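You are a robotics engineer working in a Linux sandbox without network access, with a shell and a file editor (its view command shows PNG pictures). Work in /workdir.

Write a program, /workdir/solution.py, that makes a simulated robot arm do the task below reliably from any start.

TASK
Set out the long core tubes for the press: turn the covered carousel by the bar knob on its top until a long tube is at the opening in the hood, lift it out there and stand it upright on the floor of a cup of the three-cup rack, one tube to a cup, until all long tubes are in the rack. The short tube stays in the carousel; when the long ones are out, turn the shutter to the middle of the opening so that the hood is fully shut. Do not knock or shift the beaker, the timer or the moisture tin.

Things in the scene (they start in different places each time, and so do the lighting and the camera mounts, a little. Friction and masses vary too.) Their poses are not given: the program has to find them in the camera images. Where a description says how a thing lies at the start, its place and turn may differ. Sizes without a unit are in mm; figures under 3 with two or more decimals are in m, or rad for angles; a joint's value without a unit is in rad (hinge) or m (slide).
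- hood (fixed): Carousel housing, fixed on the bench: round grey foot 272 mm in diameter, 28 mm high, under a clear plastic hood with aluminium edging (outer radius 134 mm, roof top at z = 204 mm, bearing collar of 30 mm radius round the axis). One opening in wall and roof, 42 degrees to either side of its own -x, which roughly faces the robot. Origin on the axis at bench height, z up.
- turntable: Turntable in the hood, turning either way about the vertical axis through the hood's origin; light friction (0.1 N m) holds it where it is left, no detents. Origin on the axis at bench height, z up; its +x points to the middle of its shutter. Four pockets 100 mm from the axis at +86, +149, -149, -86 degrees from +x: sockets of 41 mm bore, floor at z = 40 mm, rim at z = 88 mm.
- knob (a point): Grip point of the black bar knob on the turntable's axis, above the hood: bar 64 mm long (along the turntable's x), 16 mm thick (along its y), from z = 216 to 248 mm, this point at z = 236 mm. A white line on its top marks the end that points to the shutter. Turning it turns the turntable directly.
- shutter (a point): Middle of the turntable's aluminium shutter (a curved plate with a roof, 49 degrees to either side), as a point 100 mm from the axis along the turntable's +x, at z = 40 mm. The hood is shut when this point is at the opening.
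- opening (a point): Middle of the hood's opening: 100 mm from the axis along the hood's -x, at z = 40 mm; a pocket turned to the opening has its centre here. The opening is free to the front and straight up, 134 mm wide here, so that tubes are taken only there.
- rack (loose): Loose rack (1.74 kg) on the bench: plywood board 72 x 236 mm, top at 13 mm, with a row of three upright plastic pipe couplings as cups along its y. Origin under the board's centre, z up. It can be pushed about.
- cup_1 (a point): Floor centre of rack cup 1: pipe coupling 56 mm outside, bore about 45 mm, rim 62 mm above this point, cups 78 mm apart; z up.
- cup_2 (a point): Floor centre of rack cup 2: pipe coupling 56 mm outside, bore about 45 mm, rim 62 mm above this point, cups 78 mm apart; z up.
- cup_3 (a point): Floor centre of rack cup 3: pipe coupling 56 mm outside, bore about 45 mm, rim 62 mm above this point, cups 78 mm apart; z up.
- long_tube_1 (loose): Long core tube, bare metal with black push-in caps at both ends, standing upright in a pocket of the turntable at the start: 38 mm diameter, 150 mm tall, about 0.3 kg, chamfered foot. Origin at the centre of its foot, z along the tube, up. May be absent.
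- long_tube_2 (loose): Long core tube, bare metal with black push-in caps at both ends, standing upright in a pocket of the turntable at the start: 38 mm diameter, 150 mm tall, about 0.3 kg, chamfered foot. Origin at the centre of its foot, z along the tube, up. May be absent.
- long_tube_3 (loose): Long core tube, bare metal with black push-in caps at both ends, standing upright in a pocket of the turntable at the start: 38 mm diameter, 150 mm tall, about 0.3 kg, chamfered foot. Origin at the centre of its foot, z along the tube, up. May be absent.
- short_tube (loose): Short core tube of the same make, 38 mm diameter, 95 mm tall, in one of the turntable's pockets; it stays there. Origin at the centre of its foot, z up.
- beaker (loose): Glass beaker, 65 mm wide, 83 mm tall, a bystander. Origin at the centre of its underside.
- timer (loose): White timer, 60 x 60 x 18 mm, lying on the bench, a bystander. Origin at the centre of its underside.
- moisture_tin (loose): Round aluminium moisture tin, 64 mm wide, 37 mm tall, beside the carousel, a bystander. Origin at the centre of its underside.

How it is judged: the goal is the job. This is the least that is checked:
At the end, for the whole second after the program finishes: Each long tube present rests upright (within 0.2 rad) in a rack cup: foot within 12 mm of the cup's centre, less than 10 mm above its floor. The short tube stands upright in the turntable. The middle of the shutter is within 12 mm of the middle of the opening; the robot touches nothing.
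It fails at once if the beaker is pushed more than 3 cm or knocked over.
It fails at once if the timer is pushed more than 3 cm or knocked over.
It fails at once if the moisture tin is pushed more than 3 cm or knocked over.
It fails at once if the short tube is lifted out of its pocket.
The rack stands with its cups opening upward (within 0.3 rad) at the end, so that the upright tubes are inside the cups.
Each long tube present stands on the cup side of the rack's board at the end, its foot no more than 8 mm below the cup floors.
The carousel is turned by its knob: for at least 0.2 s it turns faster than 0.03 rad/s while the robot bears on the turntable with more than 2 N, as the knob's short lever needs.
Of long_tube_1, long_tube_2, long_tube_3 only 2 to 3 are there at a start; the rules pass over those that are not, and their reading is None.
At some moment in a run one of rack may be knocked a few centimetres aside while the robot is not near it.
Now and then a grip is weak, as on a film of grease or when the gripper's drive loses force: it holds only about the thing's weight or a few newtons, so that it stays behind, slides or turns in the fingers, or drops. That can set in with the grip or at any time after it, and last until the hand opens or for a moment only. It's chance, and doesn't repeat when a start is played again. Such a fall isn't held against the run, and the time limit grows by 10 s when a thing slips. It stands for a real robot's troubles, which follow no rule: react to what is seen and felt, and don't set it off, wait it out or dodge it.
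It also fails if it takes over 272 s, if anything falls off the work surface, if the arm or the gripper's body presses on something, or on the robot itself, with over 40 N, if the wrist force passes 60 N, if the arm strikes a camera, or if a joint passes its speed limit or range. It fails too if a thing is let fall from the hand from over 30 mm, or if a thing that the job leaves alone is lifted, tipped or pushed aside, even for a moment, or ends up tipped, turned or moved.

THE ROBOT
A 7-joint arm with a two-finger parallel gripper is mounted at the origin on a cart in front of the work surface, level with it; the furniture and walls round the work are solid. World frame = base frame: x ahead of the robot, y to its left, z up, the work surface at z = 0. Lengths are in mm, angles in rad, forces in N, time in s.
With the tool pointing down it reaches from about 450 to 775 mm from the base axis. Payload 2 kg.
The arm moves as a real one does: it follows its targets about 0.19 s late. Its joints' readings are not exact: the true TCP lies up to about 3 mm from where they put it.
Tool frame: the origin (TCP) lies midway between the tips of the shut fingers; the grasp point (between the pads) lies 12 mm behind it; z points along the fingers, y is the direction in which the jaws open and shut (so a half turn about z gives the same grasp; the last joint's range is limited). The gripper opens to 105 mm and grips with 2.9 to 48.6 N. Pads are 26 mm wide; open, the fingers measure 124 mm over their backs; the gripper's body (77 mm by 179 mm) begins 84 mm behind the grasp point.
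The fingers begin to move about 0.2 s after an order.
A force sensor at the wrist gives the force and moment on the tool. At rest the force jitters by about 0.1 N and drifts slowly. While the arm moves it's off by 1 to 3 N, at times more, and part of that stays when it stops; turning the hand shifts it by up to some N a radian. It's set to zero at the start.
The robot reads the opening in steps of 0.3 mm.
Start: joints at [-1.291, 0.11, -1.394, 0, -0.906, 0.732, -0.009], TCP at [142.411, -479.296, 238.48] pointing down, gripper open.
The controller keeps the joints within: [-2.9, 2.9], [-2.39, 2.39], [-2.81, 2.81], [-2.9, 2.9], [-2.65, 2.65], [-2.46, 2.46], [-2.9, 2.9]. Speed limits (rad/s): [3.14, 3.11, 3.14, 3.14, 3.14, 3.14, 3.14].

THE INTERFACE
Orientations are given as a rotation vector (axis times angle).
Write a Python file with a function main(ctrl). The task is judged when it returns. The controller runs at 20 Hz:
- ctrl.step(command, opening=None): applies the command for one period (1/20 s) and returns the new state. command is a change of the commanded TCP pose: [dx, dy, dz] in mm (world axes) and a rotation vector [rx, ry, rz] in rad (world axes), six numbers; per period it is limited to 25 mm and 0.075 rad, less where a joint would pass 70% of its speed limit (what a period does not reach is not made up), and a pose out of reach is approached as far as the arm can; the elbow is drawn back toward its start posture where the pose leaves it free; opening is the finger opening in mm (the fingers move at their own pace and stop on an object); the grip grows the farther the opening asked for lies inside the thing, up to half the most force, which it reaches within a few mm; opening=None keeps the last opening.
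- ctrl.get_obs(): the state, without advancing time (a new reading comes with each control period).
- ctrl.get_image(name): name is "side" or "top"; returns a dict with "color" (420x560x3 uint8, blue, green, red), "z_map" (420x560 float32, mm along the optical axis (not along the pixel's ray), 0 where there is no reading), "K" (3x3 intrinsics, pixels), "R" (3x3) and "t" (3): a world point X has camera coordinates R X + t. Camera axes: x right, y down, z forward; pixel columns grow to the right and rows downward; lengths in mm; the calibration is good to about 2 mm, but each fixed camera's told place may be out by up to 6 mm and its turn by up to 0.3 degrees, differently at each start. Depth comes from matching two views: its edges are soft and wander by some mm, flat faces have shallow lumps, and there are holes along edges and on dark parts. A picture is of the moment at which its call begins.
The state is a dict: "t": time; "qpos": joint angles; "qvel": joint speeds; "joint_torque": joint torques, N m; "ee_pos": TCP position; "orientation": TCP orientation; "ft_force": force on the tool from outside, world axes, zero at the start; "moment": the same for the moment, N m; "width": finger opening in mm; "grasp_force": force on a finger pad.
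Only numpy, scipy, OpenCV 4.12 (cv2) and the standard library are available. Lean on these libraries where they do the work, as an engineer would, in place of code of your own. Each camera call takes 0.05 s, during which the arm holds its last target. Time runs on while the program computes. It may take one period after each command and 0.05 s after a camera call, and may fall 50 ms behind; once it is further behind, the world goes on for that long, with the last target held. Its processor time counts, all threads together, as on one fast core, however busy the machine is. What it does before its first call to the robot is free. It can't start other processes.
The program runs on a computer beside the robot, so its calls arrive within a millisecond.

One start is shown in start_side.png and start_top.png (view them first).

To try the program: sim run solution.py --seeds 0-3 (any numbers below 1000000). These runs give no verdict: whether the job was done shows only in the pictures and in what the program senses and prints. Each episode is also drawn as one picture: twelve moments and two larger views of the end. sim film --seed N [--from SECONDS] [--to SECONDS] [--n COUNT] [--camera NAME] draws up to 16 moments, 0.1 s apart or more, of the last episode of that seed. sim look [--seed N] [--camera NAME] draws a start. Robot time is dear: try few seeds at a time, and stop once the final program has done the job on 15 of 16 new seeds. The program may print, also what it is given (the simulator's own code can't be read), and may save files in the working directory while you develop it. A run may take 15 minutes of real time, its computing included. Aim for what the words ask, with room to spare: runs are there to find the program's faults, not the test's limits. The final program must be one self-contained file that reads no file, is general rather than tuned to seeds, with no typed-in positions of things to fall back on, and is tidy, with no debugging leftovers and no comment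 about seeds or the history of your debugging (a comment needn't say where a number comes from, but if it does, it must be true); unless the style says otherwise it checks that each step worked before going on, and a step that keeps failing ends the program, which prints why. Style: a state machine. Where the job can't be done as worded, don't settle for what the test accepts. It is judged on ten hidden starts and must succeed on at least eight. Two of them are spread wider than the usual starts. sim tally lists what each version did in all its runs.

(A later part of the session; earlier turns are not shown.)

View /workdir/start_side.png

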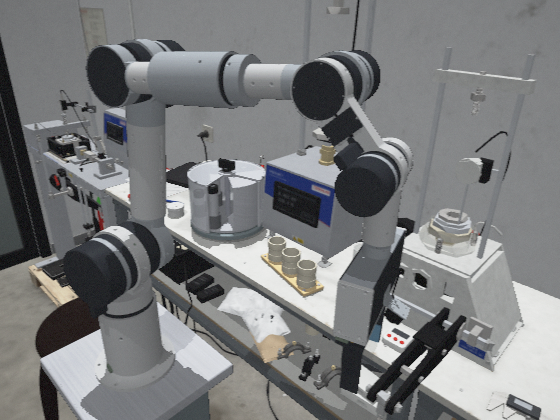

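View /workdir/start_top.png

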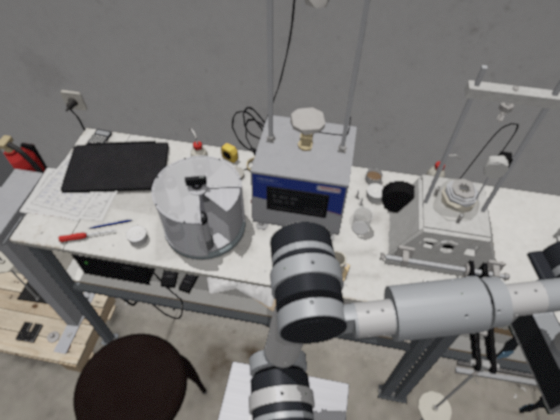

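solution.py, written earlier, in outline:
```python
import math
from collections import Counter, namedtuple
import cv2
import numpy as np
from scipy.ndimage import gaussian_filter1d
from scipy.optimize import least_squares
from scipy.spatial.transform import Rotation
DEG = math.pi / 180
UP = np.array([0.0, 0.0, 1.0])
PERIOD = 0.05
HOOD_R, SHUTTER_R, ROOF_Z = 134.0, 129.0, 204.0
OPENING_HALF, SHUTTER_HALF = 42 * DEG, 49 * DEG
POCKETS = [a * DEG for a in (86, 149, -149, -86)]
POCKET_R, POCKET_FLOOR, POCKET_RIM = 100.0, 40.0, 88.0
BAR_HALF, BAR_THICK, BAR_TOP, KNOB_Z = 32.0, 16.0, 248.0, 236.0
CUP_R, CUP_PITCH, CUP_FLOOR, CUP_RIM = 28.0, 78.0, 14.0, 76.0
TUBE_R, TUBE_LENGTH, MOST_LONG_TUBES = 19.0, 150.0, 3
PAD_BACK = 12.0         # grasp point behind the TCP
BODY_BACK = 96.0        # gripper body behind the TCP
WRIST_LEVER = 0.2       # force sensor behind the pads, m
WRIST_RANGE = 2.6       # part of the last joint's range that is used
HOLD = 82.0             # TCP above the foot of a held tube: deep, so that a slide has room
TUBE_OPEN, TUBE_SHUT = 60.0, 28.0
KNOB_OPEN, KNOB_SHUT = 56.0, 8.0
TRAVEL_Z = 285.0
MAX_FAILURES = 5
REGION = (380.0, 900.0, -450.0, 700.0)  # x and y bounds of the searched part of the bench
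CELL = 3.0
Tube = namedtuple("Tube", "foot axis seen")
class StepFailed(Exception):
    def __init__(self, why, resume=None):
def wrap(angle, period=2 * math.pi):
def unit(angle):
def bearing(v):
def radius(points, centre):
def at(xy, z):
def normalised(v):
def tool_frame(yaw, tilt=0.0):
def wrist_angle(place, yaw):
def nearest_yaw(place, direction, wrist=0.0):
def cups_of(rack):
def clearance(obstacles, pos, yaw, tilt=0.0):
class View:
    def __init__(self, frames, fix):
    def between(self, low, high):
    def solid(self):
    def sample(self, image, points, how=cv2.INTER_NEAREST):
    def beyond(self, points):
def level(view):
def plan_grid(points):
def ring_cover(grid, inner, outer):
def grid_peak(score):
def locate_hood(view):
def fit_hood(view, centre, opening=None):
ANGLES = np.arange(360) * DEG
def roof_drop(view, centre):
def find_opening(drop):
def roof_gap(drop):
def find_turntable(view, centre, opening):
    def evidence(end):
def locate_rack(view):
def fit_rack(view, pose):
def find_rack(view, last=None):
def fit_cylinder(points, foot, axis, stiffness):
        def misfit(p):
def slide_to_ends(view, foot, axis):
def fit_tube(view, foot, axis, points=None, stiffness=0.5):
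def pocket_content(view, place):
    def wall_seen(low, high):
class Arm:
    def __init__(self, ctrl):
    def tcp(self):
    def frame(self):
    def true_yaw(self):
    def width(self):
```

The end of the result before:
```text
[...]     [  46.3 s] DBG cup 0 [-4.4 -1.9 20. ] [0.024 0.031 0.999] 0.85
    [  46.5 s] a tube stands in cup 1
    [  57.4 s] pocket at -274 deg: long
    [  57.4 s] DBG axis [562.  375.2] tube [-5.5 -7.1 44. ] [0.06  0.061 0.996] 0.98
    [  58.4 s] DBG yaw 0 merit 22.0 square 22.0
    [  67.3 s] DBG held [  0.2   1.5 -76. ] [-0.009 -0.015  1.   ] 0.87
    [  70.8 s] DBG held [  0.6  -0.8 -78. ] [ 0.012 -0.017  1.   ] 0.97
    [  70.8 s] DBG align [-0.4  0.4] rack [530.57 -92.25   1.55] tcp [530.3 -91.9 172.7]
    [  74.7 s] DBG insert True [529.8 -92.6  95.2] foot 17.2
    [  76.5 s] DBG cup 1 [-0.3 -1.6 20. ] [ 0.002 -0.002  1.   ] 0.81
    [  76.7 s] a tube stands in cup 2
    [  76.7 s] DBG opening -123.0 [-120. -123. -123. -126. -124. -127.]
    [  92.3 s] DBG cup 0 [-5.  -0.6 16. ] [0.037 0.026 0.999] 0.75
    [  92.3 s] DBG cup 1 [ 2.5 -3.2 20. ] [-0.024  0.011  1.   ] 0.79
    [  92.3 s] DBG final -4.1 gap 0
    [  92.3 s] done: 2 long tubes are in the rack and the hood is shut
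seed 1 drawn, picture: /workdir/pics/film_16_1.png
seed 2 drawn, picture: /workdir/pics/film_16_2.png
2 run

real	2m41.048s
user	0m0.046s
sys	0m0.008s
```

View /workdir/pics/film_16_1.png

```bash
cd /workdir; cat > lg.py <<'E'
import pickle,sys,numpy as np
import solution as S
np.set_printoptions(suppress=True,linewidth=200,precision=2)
def log(n): return pickle.load(open(f'data/{n}.log','rb'))
def views(n):
    out=[]
    for d in pickle.load(open(f'data/{n}.views','rb')):
        z=d['depth'].astype(np.float32)/10
        v=S.View([dict(z_map=z,color=np.dstack([d['grey']]*3),K=d['K'],R=d['R'],t=-d['R']@d['eye'])],(np.eye(3),np.zeros(3)))
        v.meta=d; out.append(v)
    return out
if __name__=='__main__':
    a,b=float(sys.argv[2]),float(sys.argv[3]); k=int(sys.argv[4]) if len(sys.argv)>4 else 1
    for o in [o for o in log(sys.argv[1]) if a<=o['t']<=b][::k]: print(o['tag'],round(o['t'],2),o['cp'].round(1),o['ee_pos'].round(1),o['qpos'][6].round(2),o['ft_force'].round(1),o['moment'].round(2),round(o['width'],1),round(o['grasp_force'],1))
E
python3 -c "
from lg import *
print(log('r3487443')[-1]['t'])"; python3 lg.py r3487443 82.6 87; python3 lg.py r3487443 5 24 6
```

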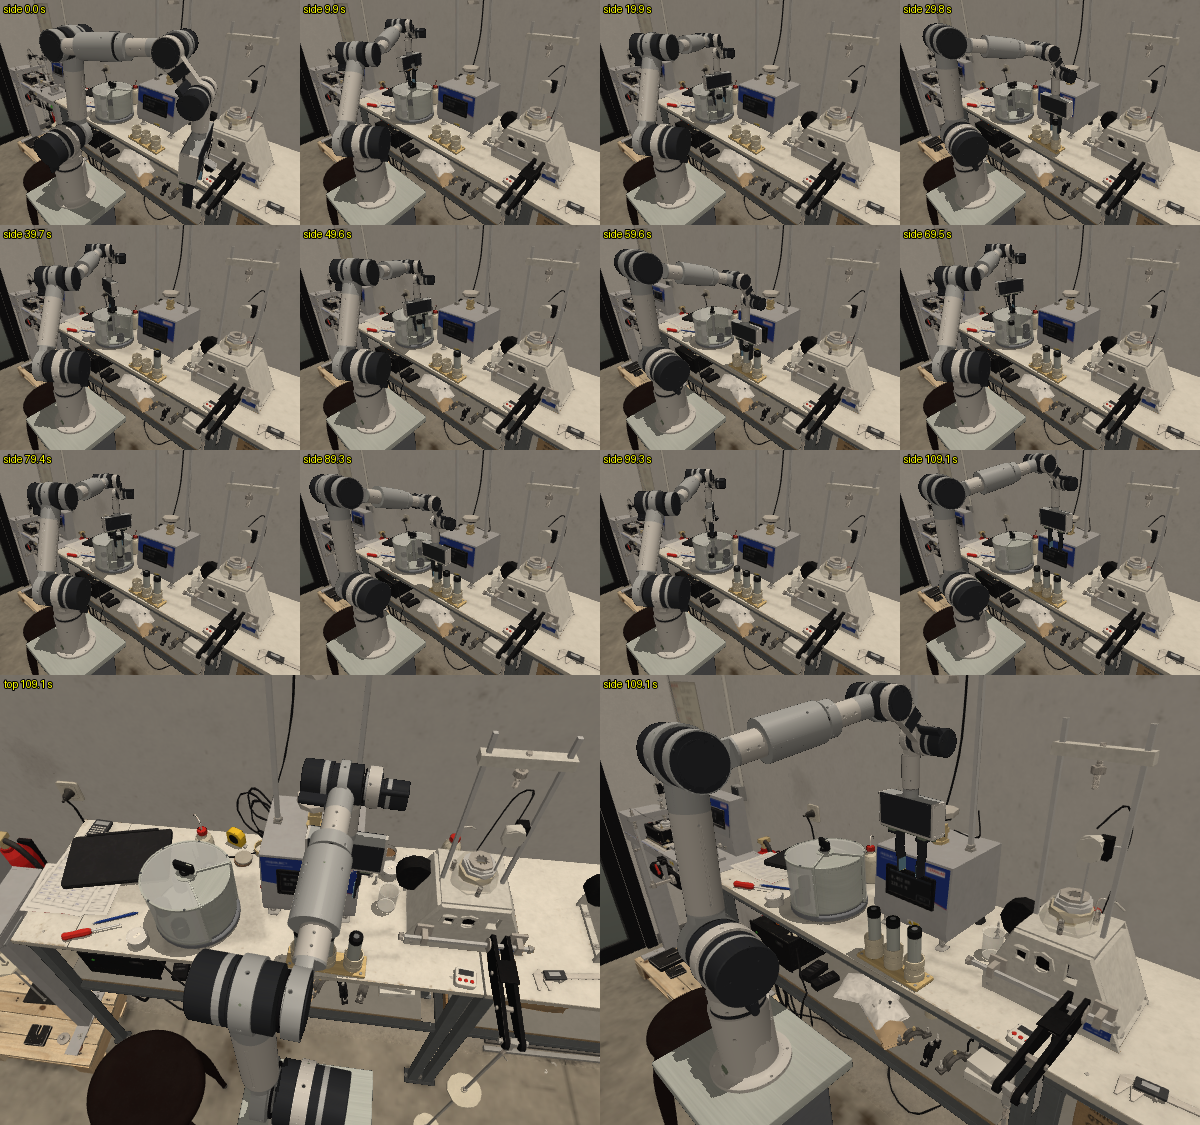

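```text
107.3417
align 82.64 [446.4  68.9 171.4] [446.1  68.9 172.6] 0.14 [ 0.4  1.8 -2.8] [-0.02  0.02 -0.03] 37.5 24.3
align 82.69 [447.2  68.8 169.9] [446.1  68.9 172.6] 0.14 [ 0.3  1.9 -3. ] [-0.01  0.01 -0.01] 37.5 24.3
align 82.74 [448.2  68.7 168.1] [446.2  68.8 172.5] 0.14 [ 0.5  2.  -2.9] [-0.    0.02 -0.03] 37.5 24.3
align 82.79 [449.   68.6 166.6] [446.4  68.8 172.4] 0.14 [ 0.5  1.9 -2.9] [ 0.01  0.02 -0.04] 37.5 24.3
align 82.84 [449.3  68.6 166. ] [446.6  68.6 172.2] 0.14 [ 0.4  2.1 -2.9] [-0.    0.01 -0.03] 37.5 24.3
align 82.89 [449.3  68.6 166. ] [446.7  68.5 171.8] 0.14 [ 0.6  1.6 -2.4] [ 0.01  0.01 -0.04] 37.5 24.3
align 82.94 [449.3  68.6 166. ] [446.8  68.4 170.8] 0.14 [ 0.4  1.8 -2.9] [-0.01  0.04 -0.04] 37.5 24.3
align 82.99 [449.3  68.6 166. ] [447.4  68.3 169.7] 0.14 [ 0.9  2.1 -3.3] [-0.01  0.01 -0.03] 37.5 24.3
align 83.04 [449.3  68.6 166. ] [448.   68.3 168.8] 0.14 [ 0.4  1.6 -3.5] [-0.01 -0.   -0.02] 37.5 24.3
align 83.09 [449.3  68.6 166. ] [448.3  68.3 168.1] 0.14 [ 0.4  1.9 -3. ] [-0.    0.01 -0.05] 37.5 24.3
align 83.14 [449.3  68.6 166. ] [448.5  68.4 167.6] 0.14 [ 0.4  1.4 -3.1] [-0.01  0.01 -0.04] 37.5 24.3
align 83.19 [449.3  68.6 166. ] [448.7  68.4 167.3] 0.14 [ 0.6  2.2 -3. ] [ 0.04  0.02 -0.03] 37.5 24.3
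insert 83.24 [449.3  68.6 166. ] [448.9  68.1 167.1] 0.14 [ 0.8  1.8 -3.1] [-0.01 -0.   -0.04] 37.5 24.3
insert 83.29 [449.3  68.6 166. ] [449.  68. 167.] 0.14 [ 0.9  1.7 -3.1] [-0.01 -0.   -0.04] 37.5 24.3
insert 83.34 [449.3  68.6 166. ] [449.1  68.  166.9] 0.14 [ 1.   1.6 -3.1] [ 0.    0.01 -0.04] 37.5 24.3
insert 83.39 [449.3  68.6 166. ] [449.2  68.  166.8] 0.14 [ 0.9  1.8 -3. ] [ 0.    0.   -0.03] 37.5 24.3
insert 83.44 [449.3  68.6 165. ] [449.2  68.  166.8] 0.14 [ 0.8  1.8 -2.9] [-0.01  0.   -0.03] 37.5 24.3
insert 83.49 [449.3  68.6 164. ] [449.3  68.  166.7] 0.14 [ 0.6  1.7 -2.9] [-0.    0.02 -0.03] 37.5 24.3
insert 83.54 [449.3  68.6 163. ] [449.4  68.  166.5] 0.14 [ 0.4  1.6 -2.6] [ 0.01 -0.   -0.03] 37.5 24.3
insert 83.59 [449.3  68.6 162. ] [449.5  68.  165.8] 0.14 [ 0.5  1.7 -2.6] [-0.01 -0.   -0.03] 37.5 24.3
insert 83.64 [449.3  68.6 161. ] [449.4  68.  165. ] 0.14 [ 0.4  1.9 -2.8] [ 0.    0.02 -0.02] 37.5 24.3
insert 83.69 [449.3  68.6 160. ] [449.3  68.  164.1] 0.14 [ 0.5  2.  -3.1] [-0.01  0.02 -0.04] 37.5 24.3
insert 83.74 [449.3  68.6 159. ] [449.3  68.  163.1] 0.14 [ 0.7  1.9 -3.1] [-0.01  0.01 -0.03] 37.5 24.3
insert 83.79 [449.3  68.6 158. ] [449.3  68.  162.2] 0.14 [ 0.7  1.9 -2.6] [ 0.    0.02 -0.03] 37.5 24.3
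insert 83.84 [449.3  68.6 157. ] [449.3  68.  161.2] 0.14 [ 0.3  2.2 -2.8] [-0.01 -0.   -0.03] 37.5 24.3
insert 83.89 [449.3  68.6 156. ] [449.3  68.  160.2] 0.14 [ 0.2  1.4 -3.1] [-0.    0.01 -0.04] 37.5 24.3
insert 83.94 [449.3  68.6 155. ] [449.3  68.  159.2] 0.14 [ 0.2  2.2 -2.2] [-0.    0.03 -0.02] 37.5 24.3
insert 83.99 [449.3  68.6 154. ] [449.3  68.  158.3] 0.14 [ 0.3  1.9 -2.5] [ 0.    0.02 -0.03] 37.5 24.3
insert 84.04 [449.3  68.6 153. ] [449.3  68.  157.3] 0.14 [ 0.7  2.1 -2. ] [ 0.01  0.   -0.03] 37.5 24.3
insert 84.09 [449.3  68.6 152. ] [449.3  68.  156.3] 0.14 [ 0.9  1.8 -3.1] [-0.    0.02 -0.03] 37.5 24.3
insert 84.14 [449.3  68.6 151. ] [449.3  68.  155.3] 0.14 [ 0.4  1.6 -2.9] [-0.01  0.02 -0.03] 37.5 24.3
insert 84.19 [449.3  68.6 150. ] [449.4  68.  154.3] 0.14 [ 1.1  2.1 -3.1] [-0.    0.02 -0.02] 37.5 24.3
insert 84.24 [449.3  68.6 149. ] [449.4  68.  153.3] 0.14 [-0.2  1.8 -2.5] [-0.    0.01 -0.03] 37.5 24.3
insert 84.29 [449.3  68.6 148. ] [449.5  68.  152.7] 0.14 [-0.7  2.5  6.6] [ 0.01  0.24 -0.04] 37.5 24.3
insert 84.34 [449.5  68.  152.7] [449.9  68.1 152.5] 0.14 [-1.3  2.1 10.1] [-0.08  0.43 -0.06] 37.5 24.3
insert 84.39 [449.5  68.  153.6] [450.   68.1 152.4] 0.14 [-1.4  1.8  9.3] [-0.09  0.44 -0.06] 37.5 24.3
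insert 84.44 [449.5  68.  156. ] [450.   68.1 152.4] 0.14 [-1.3  2.   9.3] [-0.11  0.44 -0.06] 37.5 24.3
insert 84.49 [449.5  68.  159.3] [450.   68.1 152.4] 0.14 [-1.3  2.   9.1] [-0.11  0.44 -0.05] 37.5 24.3
insert 84.54 [449.5  68.  162.7] [450.   68.  152.4] 0.14 [-1.3  2.9  9. ] [ 0.09  0.45 -0.05] 37.5 24.3
insert 84.59 [449.5  68.  165.1] [449.9  67.9 152.7] 0.14 [-0.3  2.9  0.1] [ 0.26  0.25 -0.04] 37.5 24.3
insert 84.64 [449.5  68.  166. ] [449.6  67.7 153.6] 0.14 [ 0.7  2.1 -3. ] [ 0.03 -0.03 -0.03] 37.5 24.3
insert 84.69 [449.5  68.  166. ] [448.9  67.4 155.2] 0.14 [ 0.6  1.8 -3.5] [ 0.01  0.04 -0.04] 37.5 24.3
insert 84.74 [449.5  68.  166. ] [448.7  67.3 157.6] 0.14 [ 0.   2.1 -2.5] [-0.01  0.03 -0.02] 37.5 24.3
insert 84.79 [449.5  68.  166. ] [449.2  67.4 160. ] 0.14 [ 0.6  1.8 -2.4] [-0.01  0.   -0.03] 37.5 24.3
insert 84.84 [449.5  68.  166. ] [449.7  67.4 162.1] 0.14 [ 0.9  2.  -3.1] [ 0.    0.01 -0.03] 37.5 24.3
insert 84.89 [449.5  68.  166. ] [449.9  67.4 163.5] 0.14 [ 0.7  1.2 -2.6] [-0.01 -0.   -0.03] 37.5 24.3
insert 84.94 [449.5  68.  166. ] [449.8  67.4 164.5] 0.14 [ 0.7  1.7 -2.8] [-0.    0.02 -0.03] 37.5 24.3
insert 84.99 [449.5  68.  166. ] [449.7  67.4 165. ] 0.14 [ 0.6  1.6 -2.9] [-0.01  0.02 -0.04] 37.5 24.3
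align 85.24 [449.5  68.2 166. ] [449.6  67.4 166.2] 0.14 [ 0.7  1.7 -2.7] [ 0.    0.02 -0.03] 37.5 24.3
align 85.29 [449.3  68.7 166. ] [449.6  67.4 166.3] 0.14 [ 0.8  1.8 -2.8] [-0.    0.   -0.03] 37.5 24.3
align 85.34 [449.1  69.2 166. ] [449.6  67.4 166.4] 0.14 [ 0.6  1.6 -2.9] [-0.    0.01 -0.02] 37.5 24.3
align 85.39 [449.1  69.3 166. ] [449.6  67.4 166.5] 0.14 [ 0.7  1.8 -2.6] [-0.    0.02 -0.03] 37.5 24.3
align 85.44 [449.1  69.3 166. ] [449.6  67.4 166.5] 0.14 [ 0.7  1.8 -2.8] [-0.01  0.03 -0.03] 37.5 24.3
align 85.49 [449.1  69.3 166. ] [449.6  67.4 166.6] 0.14 [ 0.7  1.8 -2.9] [ 0.    0.01 -0.04] 37.5 24.3
align 85.54 [449.1  69.3 166. ] [449.6  67.4 166.7] 0.14 [ 0.7  2.  -2.9] [-0.    0.   -0.02] 37.5 24.3
align 85.59 [449.1  69.3 166. ] [449.6  67.4 166.7] 0.14 [ 0.8  1.9 -2.7] [ 0.01  0.01 -0.03] 37.5 24.3
align 85.64 [449.1  69.3 166. ] [449.6  67.4 166.7] 0.14 [ 0.7  1.9 -2.7] [-0.01  0.01 -0.03] 37.5 24.3
align 85.69 [449.1  69.3 166. ] [449.5  67.4 166.7] 0.14 [ 0.6  1.9 -2.8] [-0.    0.02 -0.03] 37.5 24.3
align 85.74 [449.1  69.3 166. ] [449.5  67.4 166.7] 0.14 [ 0.3  1.9 -2.7] [-0.01  0.   -0.03] 37.5 24.3
insert 85.79 [449.1  69.3 166. ] [449.5  67.4 166.7] 0.14 [ 0.4  1.9 -2.9] [ 0.01  0.02 -0.03] 37.5 24.3
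insert 85.84 [449.1  69.3 166. ] [449.5  67.4 166.7] 0.14 [ 0.4  1.9 -2.8] [-0.    0.02 -0.02] 37.5 24.3
insert 85.89 [449.1  69.3 166. ] [449.5  67.4 166.7] 0.14 [ 0.4  1.9 -2.9] [-0.    0.01 -0.03] 37.5 24.3
insert 85.94 [449.1  69.3 166. ] [449.5  67.4 166.7] 0.14 [ 0.7  1.5 -2.8] [-0.01  0.01 -0.04] 37.5 24.3
insert 85.99 [449.1  69.3 165. ] [449.5  67.5 166.7] 0.14 [ 0.7  1.9 -2.7] [ 0.01  0.02 -0.03] 37.5 24.3
insert 86.04 [449.1  69.3 164. ] [449.5  67.8 166.7] 0.14 [ 0.6  1.7 -3. ] [-0.    0.02 -0.03] 37.5 24.3
insert 86.09 [449.1  69.3 163. ] [449.4  68.  166.7] 0.14 [ 0.6  1.6 -2.7] [-0.    0.01 -0.03] 37.5 24.3
insert 86.14 [449.1  69.3 162. ] [449.4  68.3 166.7] 0.14 [ 0.6  2.  -2.7] [ 0.01  0.01 -0.03] 37.5 24.3
insert 86.19 [449.1  69.3 161. ] [449.4  68.4 166.7] 0.14 [ 0.7  1.7 -2.8] [ 0.    0.01 -0.04] 37.5 24.3
insert 86.24 [449.1  69.3 160. ] [449.3  68.6 166.7] 0.14 [ 0.7  1.4 -2.6] [ 0.    0.02 -0.03] 37.5 24.3
insert 86.29 [449.1  69.3 159. ] [449.4  68.7 166.5] 0.14 [ 0.8  1.7 -2.5] [-0.    0.01 -0.03] 37.5 24.3
insert 86.34 [449.1  69.3 158. ] [449.4  68.7 165.7] 0.14 [ 1.4  1.4 -2.1] [ 0.   -0.02 -0.03] 37.5 24.3
insert 86.39 [449.1  69.3 157. ] [448.9  68.7 164.5] 0.14 [ 0.3  1.2 -2.9] [-0.01  0.04 -0.04] 37.5 24.3
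insert 86.44 [449.1  69.3 156. ] [448.8  68.7 163.4] 0.14 [ 0.4  1.7 -3. ] [ 0.    0.03 -0.03] 37.5 24.3
insert 86.49 [449.1  69.3 155. ] [449.   68.7 162.2] 0.14 [ 0.6  2.  -2.9] [-0.01  0.02 -0.03] 37.5 24.3
insert 86.54 [449.1  69.3 154. ] [449.2  68.8 160.8] 0.14 [ 1.4  1.3 -2.8] [ 0.    0.02 -0.03] 37.5 24.3
insert 86.59 [449.1  69.3 153. ] [449.1  68.8 159.3] 0.14 [ 0.5  1.3 -3.1] [-0.01  0.01 -0.01] 37.5 24.3
insert 86.64 [449.1  69.3 152. ] [449.1  68.8 157.8] 0.14 [ 0.4  0.9 -3.4] [-0.    0.02 -0.02] 37.5 24.3
insert 86.69 [449.1  69.3 151. ] [449.   68.8 156.3] 0.14 [ 0.5  1.8 -3.3] [-0.01  0.03 -0.02] 37.5 24.3
insert 86.74 [449.1  69.3 150. ] [449.   68.8 155. ] 0.14 [ 0.6  1.4 -3.2] [ 0.    0.02 -0.04] 37.5 24.3
insert 86.79 [449.1  69.3 149. ] [449.   68.8 153.8] 0.14 [ 0.2  1.6 -2.7] [-0.01  0.02 -0.03] 37.5 24.3
insert 86.84 [449.1  69.3 148. ] [449.1  68.8 152.7] 0.14 [ 0.3  2.  -2.9] [ 0.07  0.02 -0.03] 37.5 24.3
insert 86.89 [449.1  69.3 147. ] [449.   69.  151.6] 0.14 [-0.   1.5 -2.9] [ 0.01  0.01 -0.04] 37.5 24.3
insert 86.94 [449.1  69.3 146. ] [449.   69.2 150.5] 0.14 [ 0.7  1.2 -3. ] [ 0.    0.01 -0.04] 37.5 24.3
insert 86.99 [449.1  69.3 145. ] [449.1  69.2 149.4] 0.14 [ 0.9  1.4 -2.9] [ 0.    0.01 -0.04] 37.5 24.3
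next_pocket 5.0 [455.6 206.5 285. ] [456.4 204.1 286.1] -0.01 [-0.2  1.7  0.4] [-0.    0.02 -0.03] 105.1 0.0
next_pocket 5.3 [460.3 215.2 285. ] [455.6 207.8 287.6] 0.04 [-0.   1.4  0.5] [-0.01  0.01 -0.04] 69.2 0.0
next_pocket 5.6 [471.2 234.9 285. ] [461.6 220.1 287.7] 0.22 [ 0.3  2.8 -0.7] [-0.02  0.02 -0.04] 56.2 0.0
next_pocket 5.9 [488.2 266.1 285. ] [474.8 243.9 287.8] 0.53 [-0.6  2.2 -0.4] [-0.02  0.02 -0.03] 55.9 0.0
next_pocket 6.2 [510.3 306.9 285. ] [494.  278.8 288. ] 0.92 [-0.2  2.4  0.7] [-0.01  0.   -0.03] 55.9 0.0
next_pocket 6.5 [534.4 351.4 285. ] [517.3 321.3 288.2] 1.32 [ 1.  -0.5 -1.1] [-0.01  0.   -0.01] 55.9 0.0
next_pocket 6.8 [555.6 390.7 285. ] [540.8 364.5 288.2] 1.68 [-1.   1.4 -2.6] [ 0.   -0.   -0.01] 55.9 0.0
next_pocket 7.1 [569.  415.6 285. ] [559.4 399.1 288. ] 1.94 [-0.6  1.   0.4] [ 0.02 -0.01  0.01] 55.9 0.0
next_pocket 7.4 [571.7 420.6 285. ] [569.  416.6 287.6] 2.06 [-0.1 -0.6  0.2] [ 0.02 -0.   -0.  ] 55.9 0.0
next_pocket 7.7 [571.7 420.6 281.9] [571.6 419.9 286.5] 2.08 [-0.2 -0.4  0.1] [-0.01  0.01  0.01] 55.9 0.0
next_pocket 8.0 [571.7 420.6 267.2] [571.8 420.3 276. ] 2.08 [-0.6  0.5  0.9] [0.   0.   0.01] 55.9 0.0
next_pocket 8.3 [571.7 420.6 247. ] [571.7 420.3 259. ] 2.08 [-0.9  0.7  1. ] [ 0.01 -0.01  0.  ] 55.9 0.0
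next_pocket 8.6 [571.7 420.6 230.9] [571.7 420.3 240.6] 2.08 [-0.7  1.  -0.7] [-0.   -0.    0.02] 55.9 0.0
next_pocket 8.9 [571.7 420.6 226. ] [571.7 420.3 228.7] 2.08 [-0.5 -0.2 -0.3] [ 0.    0.01 -0.  ] 55.9 0.0
next_pocket 9.2 [571.7 420.6 226. ] [571.9 420.5 226.9] 2.08 [-0.1  0.   0. ] [ 0.    0.01 -0.01] 55.9 0.0
next_pocket 9.5 [571.7 420.6 226. ] [572.  420.5 226.8] 2.08 [-0.1  0.1 -0. ] [-0.   -0.01 -0.01] 55.9 0.0
next_pocket 9.8 [571.7 420.6 226. ] [572.1 420.6 226.8] 2.08 [-0.3 -0.1  0.3] [-0.  0. -0.] 34.2 0.0
next_pocket 10.1 [571.7 420.6 226. ] [572.2 420.6 226.8] 2.08 [-0.3  0.1 -0.1] [-0.01 -0.01  0.  ] 26.4 0.0
next_pocket 10.4 [571.6 420.7 226. ] [571.2 420.5 226.7] 2.08 [-4.6 -0.3  4.7] [-0.04  1.01  0.05] 20.6 2.3
next_pocket 10.7 [570.  420.7 226. ] [569.1 420.4 226.7] 2.08 [-3.7  1.6  2.4] [ 0.41  0.81 -0.01] 15.8 24.3
next_pocket 11.0 [569.7 420.8 226. ] [569.1 420.4 226.7] 2.08 [-3.   1.9  2.9] [0.35 0.89 0.03] 15.8 24.3
next_pocket 11.3 [569.2 420.9 226.3] [569.1 420.4 226.7] 2.08 [-3.5  2.6  3.1] [ 0.33  0.99 -0.16] 15.8 24.3
next_pocket 11.6 [568.4 421.2 226.5] [568.9 420.4 226.7] 2.01 [-2.8  0.9  1.8] [-0.03  0.8  -0.12] 15.8 24.3
next_pocket 11.9 [567.5 421.  226.6] [568.5 420.3 226.7] 1.86 [-2.2  0.6  2.5] [-0.22  0.78 -0.12] 15.8 24.3
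next_pocket 12.2 [566.1 420.5 226.7] [568.  420.1 226.7] 1.65 [-0.9 -0.   1.1] [-0.54  0.64 -0.12] 15.8 24.3
next_pocket 12.5 [565.1 419.6 226.7] [567.5 419.7 226.7] 1.42 [-0.6 -0.   1.2] [-0.6   0.48 -0.1 ] 15.8 24.3
next_pocket 12.8 [564.6 418.6 226.7] [567.1 419.2 226.7] 1.21 [ 3.4 -2.2 -0.6] [-1.05 -0.13 -0.11] 15.8 24.4
next_pocket 13.1 [564.5 417.7 226.7] [566.9 418.8 226.7] 1.06 [ 3.5 -0.5 -1.1] [-0.89 -0.22 -0.08] 15.8 24.4
next_pocket 13.4 [564.7 417.  226.6] [566.8 418.6 226.7] 0.98 [ 6.3  0.1 -3.2] [-0.64 -0.75 -0.09] 15.8 24.3
next_pocket 13.7 [565.3 416.5 226.3] [566.8 418.6 226.7] 0.97 [ 6.3 -0.1 -2.6] [-0.72 -0.76 -0.11] 15.8 24.4
next_pocket 14.15 [566.8 418.6 226.7] [566.6 418.7 227.4] 0.97 [1.2 1.5 0.4] [ 0.01  0.02 -0.02] 19.7 0.0
next_pocket 14.45 [566.8 418.6 227.6] [566.9 418.9 228. ] 0.97 [-0.1  1.6 -0.2] [-0.01  0.   -0.02] 55.3 0.0
next_pocket 14.75 [566.8 418.6 255.5] [566.4 418.6 238.2] 0.97 [ 1.2  1.  -0.9] [ 0.   -0.   -0.01] 55.9 0.0
pick 15.05 [566.6 418.  263. ] [567.  419.  261.3] 0.97 [0.5 1.4 0.3] [-0.01  0.01 -0.03] 55.9 0.0
pick 15.35 [564.7 410.1 263.4] [566.3 416.9 262.2] 0.91 [1.4 0.9 0.1] [ 0.01 -0.01 -0.02] 60.0 0.0
pick 15.65 [560.7 394.3 264.2] [563.1 405.2 262.7] 0.72 [-0.3  1.9 -0.5] [ 0.01  0.01 -0.04] 60.0 0.0
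pick 15.95 [555.6 373.6 265.3] [558.8 387.3 263.9] 0.4 [0.9 1.3 0.4] [ 0.01 -0.   -0.03] 60.0 0.0
pick 16.25 [550.3 352.1 266.4] [553.7 366.1 265.2] 0.02 [-0.2  3.2 -1.2] [-0.    0.01 -0.05] 60.0 0.0
pick 16.55 [545.9 334.2 267.3] [548.7 345.7 266.5] -0.34 [-0.8  2.3 -1. ] [-0.02 -0.   -0.03] 60.0 0.0
pick 16.85 [543.2 323.4 267.9] [544.9 330.3 267.4] -0.62 [-0.1  2.5 -0.9] [-0.03  0.   -0.03] 60.0 0.0
pick 17.15 [542.7 321.2 268. ] [543.2 322.8 267.7] -0.75 [-0.3  3.3 -0.2] [-0.02  0.01 -0.03] 60.0 0.0
pick 17.45 [542.7 321.2 255.2] [543.1 321.2 267. ] -0.77 [-0.9  2.9  1. ] [-0.    0.   -0.03] 60.0 0.0
pick 17.75 [542.7 321.2 212.8] [541.4 319.9 238.6] -0.77 [-1.5  3.1  0.9] [-0.01  0.01 -0.03] 60.0 0.0
pick 18.05 [542.7 321.2 200. ] [542.4 320.4 208.4] -0.77 [-0.5  3.2 -0.1] [-0.01  0.01 -0.03] 60.0 0.0
pick 18.35 [542.7 321.2 199.9] [542.9 321.3 201.6] -0.77 [-0.6  2.5  0.2] [-0.01 -0.01 -0.02] 60.0 0.0
pick 18.65 [542.7 321.2 192.9] [543.3 321.5 198.8] -0.77 [-0.9  2.6 -0. ] [-0.    0.01 -0.04] 60.0 0.0
pick 18.95 [542.7 321.2 177.5] [542.2 320.9 187.8] -0.77 [-0.4  2.6 -0.2] [-0.01  0.   -0.02] 60.0 0.0
pick 19.25 [542.7 321.2 157.6] [542.4 321.  170.3] -0.77 [0.1 2.1 0.8] [-0.01  0.01 -0.04] 60.0 0.0
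pick 19.55 [542.7 321.2 138.6] [542.6 321.1 150.5] -0.77 [-0.9  2.4 -0.5] [-0.02  0.   -0.03] 60.0 0.0
pick 19.85 [542.7 321.2 125.7] [542.6 321.1 133.6] -0.77 [-1.   2.4 -0.3] [-0.01 -0.   -0.03] 60.0 0.0
pick 20.15 [542.7 321.2 122. ] [542.6 321.1 124.3] -0.77 [-1.3  2.7  0. ] [-0.    0.   -0.03] 60.0 0.0
pick 20.45 [542.7 321.2 122. ] [543.  321.3 122.9] -0.77 [-0.6  2.8 -0.4] [-0.01  0.   -0.04] 60.0 0.0
pick 20.75 [542.7 321.2 122. ] [543.3 321.5 122.6] -0.77 [-0.9  2.3 -0.2] [-0.02  0.02 -0.04] 60.0 0.0
pick 21.05 [542.7 321.2 122. ] [542.8 321.2 122.2] -0.77 [-0.8  2.4  0. ] [-0.01  0.   -0.04] 54.5 0.0
pick 21.35 [542.7 321.2 122. ] [542.2 320.8 121.9] -0.77 [-0.9  2.6 -0.1] [ 0.   -0.01 -0.03] 48.6 0.0
pick 21.65 [542.7 321.2 122. ] [541.9 320.7 121.7] -0.77 [-0.8  2.7  0.1] [-0.01  0.01 -0.03] 42.5 0.0
pick 21.95 [542.7 321.2 122. ] [541.9 320.7 121.7] -0.77 [-0.3  2.6 -1.5] [-0.01 -0.12 -0.03] 37.5 24.3
pick 22.25 [542.7 321.2 122. ] [542.1 320.8 122. ] -0.77 [-0.6  2.6 -3.2] [-0.01  0.01 -0.05] 37.5 24.3
lift_out 22.55 [542.7 321.2 126.2] [542.7 321.1 122.5] -0.77 [-1.   2.5 -3.3] [-0.01  0.02 -0.04] 37.5 24.3
lift_out 22.85 [542.7 321.2 153. ] [542.3 320.9 132.4] -0.77 [-0.2  2.9 -3.9] [-0.01  0.02 -0.03] 37.5 24.3
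lift_out 23.15 [542.7 321.2 179.8] [543.2 321.4 165.3] -0.77 [-1.   2.1 -3.5] [-0.01  0.01 -0.04] 37.5 24.3
lift_out 23.45 [542.7 321.2 184. ] [543.  321.3 182.9] -0.77 [-1.   3.  -2.9] [-0.01  0.   -0.02] 37.5 24.3
carry 23.85 [540.4 318.9 184. ] [543.  320.3 184.4] -0.77 [-0.7  2.4 -3.5] [-0.02 -0.   -0.04] 37.5 24.3
```

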